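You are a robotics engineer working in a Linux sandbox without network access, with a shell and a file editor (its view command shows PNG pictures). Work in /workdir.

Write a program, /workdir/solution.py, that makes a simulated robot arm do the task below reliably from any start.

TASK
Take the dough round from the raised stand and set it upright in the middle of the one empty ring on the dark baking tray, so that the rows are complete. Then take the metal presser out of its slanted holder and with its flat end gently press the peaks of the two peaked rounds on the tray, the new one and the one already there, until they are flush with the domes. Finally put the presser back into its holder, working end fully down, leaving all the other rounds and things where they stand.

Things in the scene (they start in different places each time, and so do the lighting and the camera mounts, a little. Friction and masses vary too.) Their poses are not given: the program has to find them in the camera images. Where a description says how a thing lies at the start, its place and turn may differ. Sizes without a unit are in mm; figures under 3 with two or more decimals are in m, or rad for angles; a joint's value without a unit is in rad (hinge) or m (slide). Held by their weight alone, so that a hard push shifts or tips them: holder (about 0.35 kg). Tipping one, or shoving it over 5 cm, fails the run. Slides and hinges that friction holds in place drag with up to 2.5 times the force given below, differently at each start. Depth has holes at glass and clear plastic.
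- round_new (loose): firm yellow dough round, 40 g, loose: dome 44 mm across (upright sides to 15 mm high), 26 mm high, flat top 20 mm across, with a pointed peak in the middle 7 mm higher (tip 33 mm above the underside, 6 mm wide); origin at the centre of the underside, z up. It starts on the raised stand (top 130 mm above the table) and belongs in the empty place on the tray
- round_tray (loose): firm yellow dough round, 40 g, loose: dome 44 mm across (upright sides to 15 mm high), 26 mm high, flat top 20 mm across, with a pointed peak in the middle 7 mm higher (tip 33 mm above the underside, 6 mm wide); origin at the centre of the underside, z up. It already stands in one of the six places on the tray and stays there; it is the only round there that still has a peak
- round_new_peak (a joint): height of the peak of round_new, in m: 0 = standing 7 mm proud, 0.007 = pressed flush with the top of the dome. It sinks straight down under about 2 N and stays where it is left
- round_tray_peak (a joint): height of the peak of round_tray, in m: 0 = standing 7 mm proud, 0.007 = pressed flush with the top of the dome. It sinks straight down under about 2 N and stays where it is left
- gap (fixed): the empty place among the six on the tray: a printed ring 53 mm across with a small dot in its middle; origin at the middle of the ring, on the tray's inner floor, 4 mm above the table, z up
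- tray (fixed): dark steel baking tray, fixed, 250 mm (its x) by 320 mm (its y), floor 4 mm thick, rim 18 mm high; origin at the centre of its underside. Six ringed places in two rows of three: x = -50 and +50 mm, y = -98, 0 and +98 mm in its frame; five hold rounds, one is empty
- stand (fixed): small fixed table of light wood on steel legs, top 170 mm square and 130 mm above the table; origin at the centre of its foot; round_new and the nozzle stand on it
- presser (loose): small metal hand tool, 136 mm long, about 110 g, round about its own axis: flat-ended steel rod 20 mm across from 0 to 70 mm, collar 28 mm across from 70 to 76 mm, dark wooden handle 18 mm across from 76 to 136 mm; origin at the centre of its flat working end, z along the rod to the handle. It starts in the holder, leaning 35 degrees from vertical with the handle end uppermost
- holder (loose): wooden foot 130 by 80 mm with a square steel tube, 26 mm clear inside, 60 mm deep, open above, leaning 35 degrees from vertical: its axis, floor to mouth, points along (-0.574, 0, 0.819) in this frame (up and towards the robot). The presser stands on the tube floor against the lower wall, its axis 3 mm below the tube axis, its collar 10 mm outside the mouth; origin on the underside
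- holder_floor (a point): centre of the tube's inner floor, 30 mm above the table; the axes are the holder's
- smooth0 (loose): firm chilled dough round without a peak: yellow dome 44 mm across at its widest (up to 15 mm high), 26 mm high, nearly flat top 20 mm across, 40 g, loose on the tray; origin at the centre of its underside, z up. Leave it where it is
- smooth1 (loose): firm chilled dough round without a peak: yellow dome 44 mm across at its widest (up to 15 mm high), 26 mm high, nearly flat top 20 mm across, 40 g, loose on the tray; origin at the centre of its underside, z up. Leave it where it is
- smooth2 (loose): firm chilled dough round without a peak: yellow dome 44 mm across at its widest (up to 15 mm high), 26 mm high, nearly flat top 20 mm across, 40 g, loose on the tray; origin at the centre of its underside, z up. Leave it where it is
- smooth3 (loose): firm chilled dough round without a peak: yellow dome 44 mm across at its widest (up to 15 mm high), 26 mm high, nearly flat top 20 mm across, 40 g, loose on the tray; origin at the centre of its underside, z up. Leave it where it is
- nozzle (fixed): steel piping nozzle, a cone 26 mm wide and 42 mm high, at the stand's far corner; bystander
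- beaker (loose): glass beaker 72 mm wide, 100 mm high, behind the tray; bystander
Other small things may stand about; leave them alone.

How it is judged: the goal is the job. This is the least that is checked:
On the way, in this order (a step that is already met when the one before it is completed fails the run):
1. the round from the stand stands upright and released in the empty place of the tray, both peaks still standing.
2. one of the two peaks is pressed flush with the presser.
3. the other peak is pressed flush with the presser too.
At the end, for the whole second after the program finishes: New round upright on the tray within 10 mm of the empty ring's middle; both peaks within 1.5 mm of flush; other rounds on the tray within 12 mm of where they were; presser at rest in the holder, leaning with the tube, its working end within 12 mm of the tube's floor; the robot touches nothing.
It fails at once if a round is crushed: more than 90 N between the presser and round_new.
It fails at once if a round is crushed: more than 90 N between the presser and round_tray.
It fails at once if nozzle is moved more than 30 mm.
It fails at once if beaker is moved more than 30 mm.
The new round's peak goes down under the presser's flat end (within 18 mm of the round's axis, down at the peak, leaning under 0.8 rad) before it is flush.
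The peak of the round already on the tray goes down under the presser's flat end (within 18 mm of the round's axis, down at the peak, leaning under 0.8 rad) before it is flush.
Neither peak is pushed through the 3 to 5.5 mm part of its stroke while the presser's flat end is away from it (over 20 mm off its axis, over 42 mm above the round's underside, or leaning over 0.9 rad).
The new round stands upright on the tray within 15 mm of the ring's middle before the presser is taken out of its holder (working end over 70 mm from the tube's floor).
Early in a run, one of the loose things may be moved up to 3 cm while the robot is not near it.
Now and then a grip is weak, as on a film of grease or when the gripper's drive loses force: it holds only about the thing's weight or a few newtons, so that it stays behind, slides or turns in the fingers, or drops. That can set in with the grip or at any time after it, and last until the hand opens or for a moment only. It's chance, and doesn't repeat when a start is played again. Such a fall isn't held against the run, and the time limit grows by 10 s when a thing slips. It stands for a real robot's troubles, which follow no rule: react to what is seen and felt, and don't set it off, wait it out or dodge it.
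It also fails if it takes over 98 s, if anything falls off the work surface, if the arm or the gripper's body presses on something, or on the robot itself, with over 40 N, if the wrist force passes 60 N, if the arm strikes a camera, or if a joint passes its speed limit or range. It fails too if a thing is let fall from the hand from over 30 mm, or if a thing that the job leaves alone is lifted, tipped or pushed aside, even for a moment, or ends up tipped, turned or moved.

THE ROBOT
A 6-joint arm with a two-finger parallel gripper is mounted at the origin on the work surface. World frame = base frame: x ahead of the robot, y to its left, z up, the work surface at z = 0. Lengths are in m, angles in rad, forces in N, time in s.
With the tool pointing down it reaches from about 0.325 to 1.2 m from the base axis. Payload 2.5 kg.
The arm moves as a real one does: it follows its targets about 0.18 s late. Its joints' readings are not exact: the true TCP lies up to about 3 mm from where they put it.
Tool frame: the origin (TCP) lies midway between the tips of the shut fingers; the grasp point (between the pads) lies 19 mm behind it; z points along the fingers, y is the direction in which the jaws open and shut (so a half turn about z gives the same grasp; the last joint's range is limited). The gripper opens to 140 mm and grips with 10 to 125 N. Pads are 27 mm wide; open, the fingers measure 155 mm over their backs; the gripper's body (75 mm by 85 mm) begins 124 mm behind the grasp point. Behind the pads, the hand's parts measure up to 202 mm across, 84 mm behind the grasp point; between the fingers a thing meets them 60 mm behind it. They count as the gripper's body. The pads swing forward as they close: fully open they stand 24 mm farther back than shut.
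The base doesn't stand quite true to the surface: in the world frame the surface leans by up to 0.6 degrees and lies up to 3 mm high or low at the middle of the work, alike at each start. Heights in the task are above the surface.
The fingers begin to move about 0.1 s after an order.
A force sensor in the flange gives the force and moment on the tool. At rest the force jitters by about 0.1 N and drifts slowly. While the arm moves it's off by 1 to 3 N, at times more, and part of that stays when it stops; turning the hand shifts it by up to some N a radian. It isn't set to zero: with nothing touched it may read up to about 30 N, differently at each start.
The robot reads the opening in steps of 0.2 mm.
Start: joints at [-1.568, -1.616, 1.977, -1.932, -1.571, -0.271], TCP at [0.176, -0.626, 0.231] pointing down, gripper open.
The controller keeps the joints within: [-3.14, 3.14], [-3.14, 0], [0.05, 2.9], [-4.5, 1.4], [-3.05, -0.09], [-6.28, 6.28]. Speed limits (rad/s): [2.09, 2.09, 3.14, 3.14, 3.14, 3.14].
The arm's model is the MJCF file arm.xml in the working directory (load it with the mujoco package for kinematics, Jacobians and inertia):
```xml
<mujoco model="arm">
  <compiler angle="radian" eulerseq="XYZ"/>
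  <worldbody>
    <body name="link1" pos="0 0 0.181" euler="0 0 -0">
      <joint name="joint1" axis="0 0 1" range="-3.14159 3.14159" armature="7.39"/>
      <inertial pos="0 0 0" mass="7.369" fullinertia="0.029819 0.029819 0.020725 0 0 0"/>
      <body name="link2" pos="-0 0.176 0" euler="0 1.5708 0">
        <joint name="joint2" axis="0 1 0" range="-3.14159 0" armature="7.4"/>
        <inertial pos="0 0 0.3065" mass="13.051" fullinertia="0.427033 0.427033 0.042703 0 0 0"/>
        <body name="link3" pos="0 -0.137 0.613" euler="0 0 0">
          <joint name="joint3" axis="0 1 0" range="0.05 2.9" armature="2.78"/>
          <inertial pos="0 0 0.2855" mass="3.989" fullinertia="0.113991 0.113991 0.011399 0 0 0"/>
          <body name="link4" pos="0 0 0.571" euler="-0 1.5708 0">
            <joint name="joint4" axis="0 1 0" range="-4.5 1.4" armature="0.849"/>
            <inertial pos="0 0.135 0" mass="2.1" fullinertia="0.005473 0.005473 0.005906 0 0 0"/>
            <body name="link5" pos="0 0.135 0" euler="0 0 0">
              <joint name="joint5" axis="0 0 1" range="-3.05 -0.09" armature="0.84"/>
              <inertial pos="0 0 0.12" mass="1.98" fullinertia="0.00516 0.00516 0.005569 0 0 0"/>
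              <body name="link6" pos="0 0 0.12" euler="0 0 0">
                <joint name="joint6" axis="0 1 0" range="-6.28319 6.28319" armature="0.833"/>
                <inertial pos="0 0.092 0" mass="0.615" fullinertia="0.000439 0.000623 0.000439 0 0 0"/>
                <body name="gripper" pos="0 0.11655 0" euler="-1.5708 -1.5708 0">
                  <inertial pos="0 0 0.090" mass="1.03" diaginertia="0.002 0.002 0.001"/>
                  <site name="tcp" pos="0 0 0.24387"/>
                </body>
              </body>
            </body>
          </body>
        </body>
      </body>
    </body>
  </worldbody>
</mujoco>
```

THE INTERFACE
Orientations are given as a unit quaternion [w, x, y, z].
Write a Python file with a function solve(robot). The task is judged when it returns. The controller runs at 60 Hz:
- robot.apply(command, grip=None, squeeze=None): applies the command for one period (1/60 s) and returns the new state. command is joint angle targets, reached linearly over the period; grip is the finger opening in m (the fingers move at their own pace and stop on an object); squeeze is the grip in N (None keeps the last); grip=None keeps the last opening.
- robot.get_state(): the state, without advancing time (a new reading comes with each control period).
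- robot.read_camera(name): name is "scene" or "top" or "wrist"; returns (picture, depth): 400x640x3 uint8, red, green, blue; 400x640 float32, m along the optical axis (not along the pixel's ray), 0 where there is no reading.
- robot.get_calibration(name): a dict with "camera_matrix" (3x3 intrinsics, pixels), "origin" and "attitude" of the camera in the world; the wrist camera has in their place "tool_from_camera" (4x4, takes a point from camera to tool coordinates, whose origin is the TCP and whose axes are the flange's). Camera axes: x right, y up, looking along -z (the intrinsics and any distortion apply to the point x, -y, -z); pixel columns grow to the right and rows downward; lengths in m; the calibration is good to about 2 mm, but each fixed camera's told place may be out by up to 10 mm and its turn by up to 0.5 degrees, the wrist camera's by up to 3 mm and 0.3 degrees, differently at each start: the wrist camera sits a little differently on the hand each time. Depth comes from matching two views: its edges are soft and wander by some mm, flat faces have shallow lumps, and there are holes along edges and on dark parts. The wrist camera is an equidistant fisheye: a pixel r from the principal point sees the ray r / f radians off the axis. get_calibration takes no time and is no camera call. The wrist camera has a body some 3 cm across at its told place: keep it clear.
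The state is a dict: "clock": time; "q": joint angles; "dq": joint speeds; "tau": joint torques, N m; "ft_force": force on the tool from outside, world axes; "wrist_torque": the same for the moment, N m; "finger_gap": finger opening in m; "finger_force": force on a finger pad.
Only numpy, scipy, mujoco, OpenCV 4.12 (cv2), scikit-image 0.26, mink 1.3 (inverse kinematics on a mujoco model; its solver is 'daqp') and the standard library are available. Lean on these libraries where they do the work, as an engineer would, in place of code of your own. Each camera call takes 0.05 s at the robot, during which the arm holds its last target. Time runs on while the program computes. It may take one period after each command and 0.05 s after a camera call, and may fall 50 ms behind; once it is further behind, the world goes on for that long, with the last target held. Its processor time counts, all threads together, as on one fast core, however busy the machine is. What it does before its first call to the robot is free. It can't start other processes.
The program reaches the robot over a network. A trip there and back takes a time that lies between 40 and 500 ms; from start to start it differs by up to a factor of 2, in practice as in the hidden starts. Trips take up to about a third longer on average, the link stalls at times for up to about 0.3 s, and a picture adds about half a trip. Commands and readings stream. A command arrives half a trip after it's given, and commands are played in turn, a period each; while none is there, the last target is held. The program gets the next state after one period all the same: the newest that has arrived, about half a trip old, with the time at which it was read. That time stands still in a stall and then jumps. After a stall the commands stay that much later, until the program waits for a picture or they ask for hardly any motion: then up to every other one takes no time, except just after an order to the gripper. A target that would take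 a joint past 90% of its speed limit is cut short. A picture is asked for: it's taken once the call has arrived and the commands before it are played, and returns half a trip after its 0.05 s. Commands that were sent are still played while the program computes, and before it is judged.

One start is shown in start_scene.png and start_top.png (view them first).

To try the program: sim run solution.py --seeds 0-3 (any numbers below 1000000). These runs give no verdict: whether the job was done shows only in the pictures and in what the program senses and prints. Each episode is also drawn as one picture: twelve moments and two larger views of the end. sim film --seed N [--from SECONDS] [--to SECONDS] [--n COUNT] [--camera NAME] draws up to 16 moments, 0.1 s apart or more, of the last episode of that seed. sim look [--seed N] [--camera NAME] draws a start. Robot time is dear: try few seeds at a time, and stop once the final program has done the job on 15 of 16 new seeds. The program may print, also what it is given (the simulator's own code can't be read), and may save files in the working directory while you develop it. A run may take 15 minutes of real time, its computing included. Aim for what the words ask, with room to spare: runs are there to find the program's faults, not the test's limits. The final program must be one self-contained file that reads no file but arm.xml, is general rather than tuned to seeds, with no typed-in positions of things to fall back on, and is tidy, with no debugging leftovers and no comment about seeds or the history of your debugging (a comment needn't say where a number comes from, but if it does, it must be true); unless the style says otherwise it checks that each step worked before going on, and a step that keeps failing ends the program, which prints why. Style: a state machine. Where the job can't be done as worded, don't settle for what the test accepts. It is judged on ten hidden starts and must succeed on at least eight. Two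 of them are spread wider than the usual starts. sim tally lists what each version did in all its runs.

View /workdir/start_scene.png

View /workdir/start_top.png

```bash
cd /workdir; ls -la; sim --help; sim run --help; sim film --help; sim look --help; nproc; python -V
```

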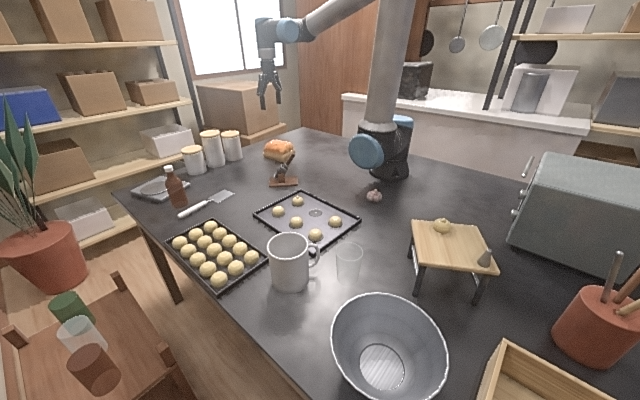

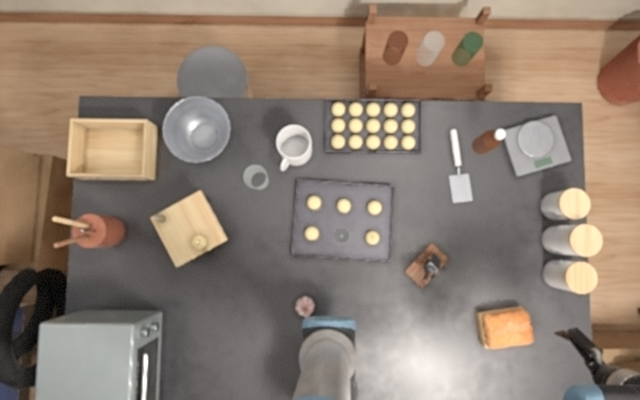

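```text
total 716
drwxr-xr-x  3 agent agent   4096 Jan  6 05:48 .
drwxr-xr-x 23 root  root    4096 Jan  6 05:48 ..
-rw-r--r--  1 agent agent   1916 Jan  1  1970 arm.xml
drwxr-xr-x  2 agent agent   4096 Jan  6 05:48 pics
-rw-r--r--  1 agent agent 395265 Jan  1  1970 start_scene.png
-rw-r--r--  1 agent agent 315479 Jan  1  1970 start_top.png
usage: sim [-h] {run,look,film,tally} ...

positional arguments:
  {run,look,film,tally}

options:
  -h, --help            show this help message and exit
usage: sim run [-h] [--seeds SEEDS] [--film] program

positional arguments:
  program

options:
  -h, --help     show this help message and exit
  --seeds SEEDS
  --film
usage: sim film [-h] [--seed SEED] [--from START] [--to STOP] [--n N]
                [--camera CAMERA]

options:
  -h, --help       show this help message and exit
  --seed SEED
  --from START
  --to STOP
  --n N
  --camera CAMERA
usage: sim look [-h] [--seed SEED] [--camera CAMERA]

options:
  -h, --help       show this help message and exit
  --seed SEED
  --camera CAMERA
4
Python 3.13.15
```

```bash
cd /workdir; for s in 1 2 3 4 5 6; do sim look --seed $s --camera top; done; sim look --seed 1 --camera wrist; ls pics; sim tally
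```

```text
picture: /workdir/pics/look_1.png
picture: /workdir/pics/look_2.png
picture: /workdir/pics/look_3.png
picture: /workdir/pics/look_4.png
picture: /workdir/pics/look_5.png
picture: /workdir/pics/look_6.png
picture: /workdir/pics/look_7.png
look_1.png
look_2.png
look_3.png
look_4.png
look_5.png
look_6.png
look_7.png
no runs yet
```

```bash
cd /workdir; python -c "
import cv2,numpy as np
I=[cv2.imread(f'pics/look_{i}.png') for i in range(1,8)]
print([i.shape for i in I])
cv2.imwrite('m.png',np.vstack([np.hstack(I[k:k+2]) for k in (0,2,4)]))"
```

View /workdir/m.png

View /workdir/pics/look_7.png

```text
[(400, 640, 3), (400, 640, 3), (400, 640, 3), (400, 640, 3), (400, 640, 3), (400, 640, 3), (400, 640, 3)]
```

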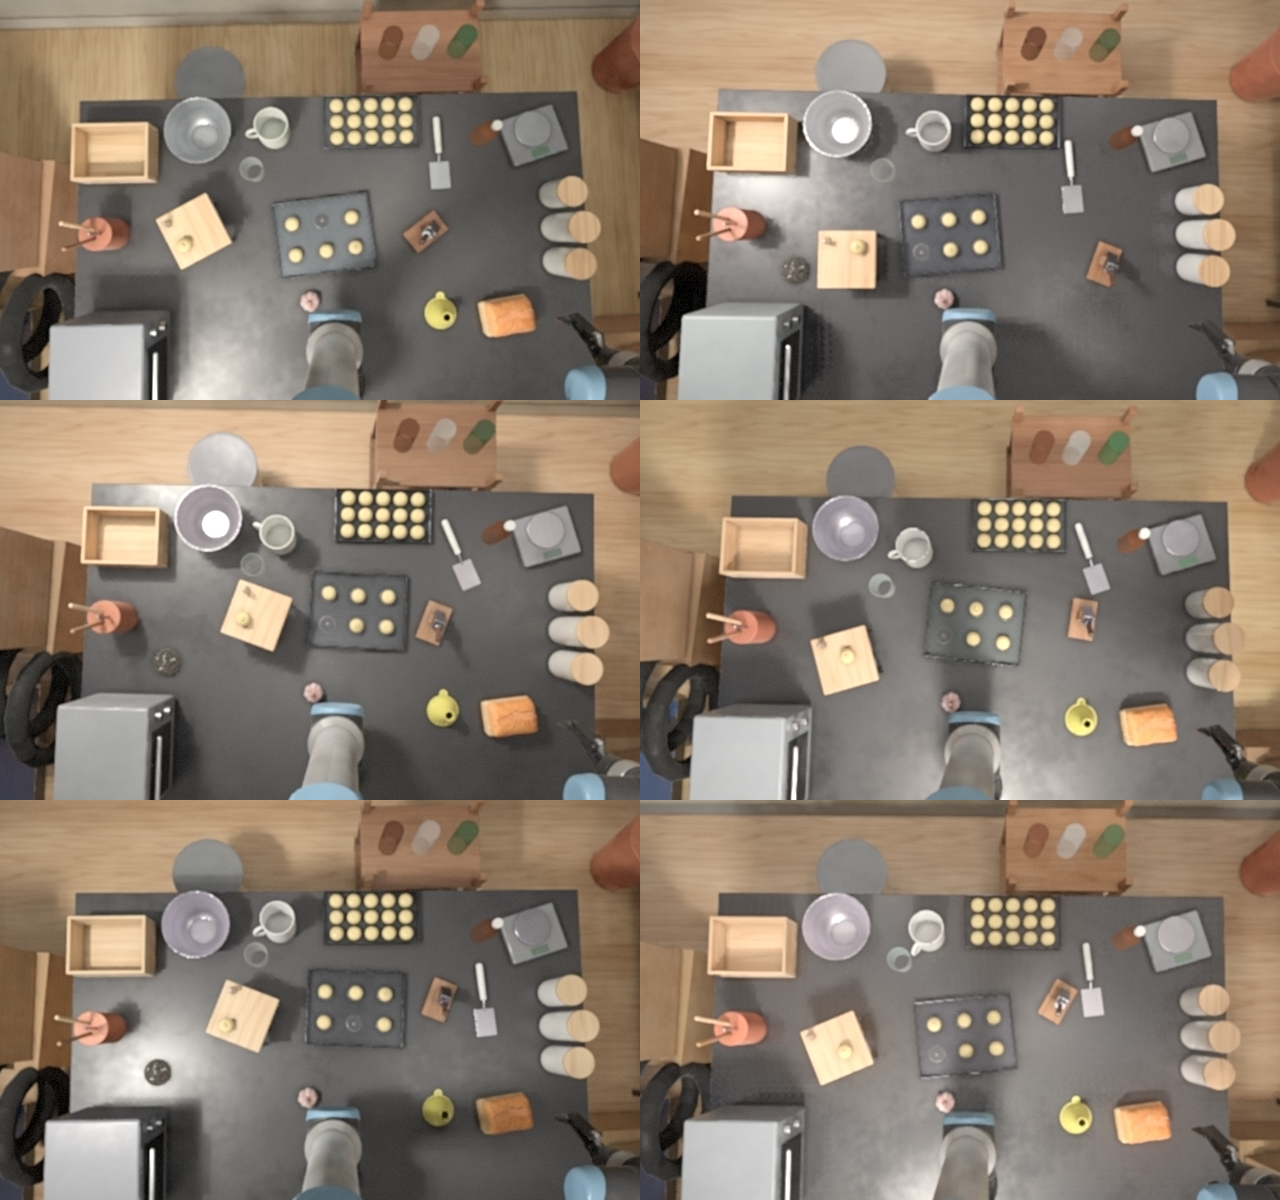

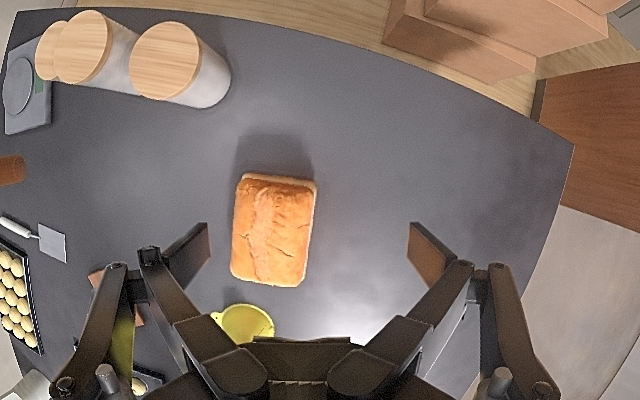

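```bash
cd /workdir; mkdir -p data; cat > cap0.py <<'E'
import numpy as np, pickle, time, glob
def solve(robot):
    d={}
    s=robot.get_state(); print(s)
    for n in ("top","scene","wrist"):
        t=robot.get_state()['clock']
        d[n]=robot.read_camera(n)+(robot.get_calibration(n),)
        print(n,d[n][2],robot.get_state()['clock']-t)
    d['s']=s
    k=len(glob.glob('/workdir/data/c0_*'))
    pickle.dump(d,open(f'/workdir/data/c0_{k}_{int(time.time()*1000)%100000}.pkl','wb'))
E
sim run cap0.py --seeds 0-2; ls data
```

```text
seed 0: ran (2.02 s)
  peaks (forces smoothed over 0.04 s; joint_speed as a share of its limit): {'wrist_N': 0.04, 'joint_speed': 0.0}
  printed:
    {'clock': 0.0, 'q': array([-1.56800861, -1.61630461,  1.97741649, -1.93189689, -1.57079996,
           -0.2710224 ]), 'dq': array([ 6.71091256e-04, -3.44750128e-04, -6.21736056e-04,  5.58618478e-06,
           -4.75112220e-04,  1.54702469e-05]), 'tau': array([ 7.15651583e-02, -3.96772048e+01, -4.48151904e+01, -4.30863043e+00,
            8.89731615e-03,  9.00484437e-03]), 'ft_force': array([  4.80360703,   9.19126365, -15.39273351]), 'wrist_torque': array([ 0.31675002, -0.01618715,  0.09029117]), 'finger_force': 0.0, 'finger_gap': 0.13992}
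    top {'camera_matrix': array([[438.08957112,   0.        , 322.76126827],
           [  0.        , 438.08957112, 199.08583015],
           [  0.        ,   0.        ,   1.        ]]), 'origin': array([0.51385421, 0.01791486, 1.43864009]), 'attitude': array([-0.70313087, -0.02245408,  0.0200494 ,  0.71042298])} 0.1667
    scene {'camera_matrix': array([[265.40896432,   0.        , 313.41214013],
           [  0.        , 265.40896432, 198.70789029],
           [  0.        ,   0.        ,   1.        ]]), 'origin': array([1.08280969, 0.51250599, 0.59926259]), 'attitude': array([0.34285454, 0.18718034, 0.41966471, 0.81932644])} 0.2583
    wrist {'camera_matrix': array([[309.70691629,   0.        , 313.37744145],
           [  0.        , 309.70691629, 200.45492483],
           [  0.        ,   0.        ,   1.        ]]), 'tool_from_camera': array([[-6.09575115e-04,  9.77720651e-01,  2.09909403e-01,
             7.21249965e-02],
           [ 9.99999814e-01,  5.97325796e-04,  1.21753651e-04,
             3.29431191e-03],
           [-6.34324223e-06,  2.09909438e-01, -9.77720833e-01,
            -2.22602935e-01],
           [ 0.00000000e+00,  0.00000000e+00,  0.00000000e+00,
             1.00000000e+00]])} 0.2333
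seed 1: ran (2.26 s)
  peaks (forces smoothed over 0.04 s; joint_speed as a share of its limit): {'wrist_N': 0.04, 'joint_speed': 0.0}
  printed:
    {'clock': 0.0, 'q': array([-1.56799809, -1.61629497,  1.97740181, -1.93190736, -1.57079699,
           -0.27099457]), 'dq': array([ 1.19965719e-04,  4.37549391e-05, -5.04190480e-04,  3.04109862e-04,
            1.05849812e-03,  7.10864111e-04]), 'tau': array([ 7.64124072e-02, -3.97065161e+01, -4.48041273e+01, -4.30531089e+00,
            3.35978175e-02,  2.08792783e-02]), 'ft_force': array([ 1.35732974, -8.79172413, -3.9700184 ]), 'wrist_torque': array([ 0.03255063, -0.00077788,  0.02871411]), 'finger_force': 0.0, 'finger_gap': 0.13992}
    top {'camera_matrix': array([[438.08957112,   0.        , 322.76126827],
           [  0.        , 438.08957112, 199.08583015],
           [  0.        ,   0.        ,   1.        ]]), 'origin': array([0.49150305, 0.02990646, 1.45671143]), 'attitude': array([-0.69942884, -0.02777091,  0.02089582,  0.71385673])} 0.2167
    scene {'camera_matrix': array([[265.40896432,   0.        , 313.41214013],
           [  0.        , 265.40896432, 198.70789029],
           [  0.        ,   0.        ,   1.        ]]), 'origin': array([1.08709383, 0.49247432, 0.55693038]), 'attitude': array([0.35569459, 0.1958384 , 0.42426625, 0.80939906])} 0.33330000000000004
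    wrist {'camera_matrix': array([[309.70691629,   0.        , 313.37744145],
           [  0.        , 309.70691629, 200.45492483],
           [  0.        ,   0.        ,   1.        ]]), 'tool_from_camera': array([[-6.09575115e-04,  9.77720651e-01,  2.09909403e-01,
             7.21255341e-02],
           [ 9.99999814e-01,  5.97325796e-04,  1.21753651e-04,
             3.29027797e-03],
           [-6.34324223e-06,  2.09909438e-01, -9.77720833e-01,
            -2.22599642e-01],
           [ 0.00000000e+00,  0.00000000e+00,  0.00000000e+00,
             1.00000000e+00]])} 0.3167
seed 2: ran (2.42 s)
  peaks (forces smoothed over 0.04 s; joint_speed as a share of its limit): {'wrist_N': 0.04, 'joint_speed': 0.0}
  printed:
    {'clock': 0.0, 'q': array([-1.56798392, -1.61629461,  1.97740858, -1.93189787, -1.57080844,
           -0.27098613]), 'dq': array([ 2.05803939e-05, -4.53834759e-04,  6.83180648e-04,  6.24828787e-04,
            6.72328159e-04, -5.70547956e-04]), 'tau': array([ 7.16454581e-02, -3.97262195e+01, -4.48160639e+01, -4.30907603e+00,
            1.09255587e-02, -1.60375817e-02]), 'ft_force': array([ -0.35952224,  -3.3260021 , -13.21745845]), 'wrist_torque': array([ 0.06187454, -0.20072393,  0.05035586]), 'finger_force': 0.0, 'finger_gap': 0.13992}
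    top {'camera_matrix': array([[438.08957112,   0.        , 322.76126827],
           [  0.        , 438.08957112, 199.08583015],
           [  0.        ,   0.        ,   1.        ]]), 'origin': array([0.50649445, 0.04489943, 1.46648089]), 'attitude': array([ 0.71182846,  0.01824657, -0.02927076, -0.7015059 ])} 0.2917
    scene {'camera_matrix': array([[265.40896432,   0.        , 313.41214013],
           [  0.        , 265.40896432, 198.70789029],
           [  0.        ,   0.        ,   1.        ]]), 'origin': array([1.10073286, 0.52197797, 0.58101168]), 'attitude': array([0.34867463, 0.17841945, 0.43174873, 0.81251803])} 0.3583
    wrist {'camera_matrix': array([[309.70691629,   0.        , 313.37744145],
           [  0.        , 309.70691629, 200.45492483],
           [  0.        ,   0.        ,   1.        ]]), 'tool_from_camera': array([[-6.09575115e-04,  9.77720651e-01,  2.09909403e-01,
             7.21286588e-02],
           [ 9.99999814e-01,  5.97325796e-04,  1.21753651e-04,
             3.27842744e-03],
           [-6.34324223e-06,  2.09909438e-01, -9.77720833e-01,
            -2.22592534e-01],
           [ 0.00000000e+00,  0.00000000e+00,  0.00000000e+00,
             1.00000000e+00]])} 0.3417
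3 run
c0_0_6039.pkl
c0_1_6613.pkl
c0_2_7139.pkl
```

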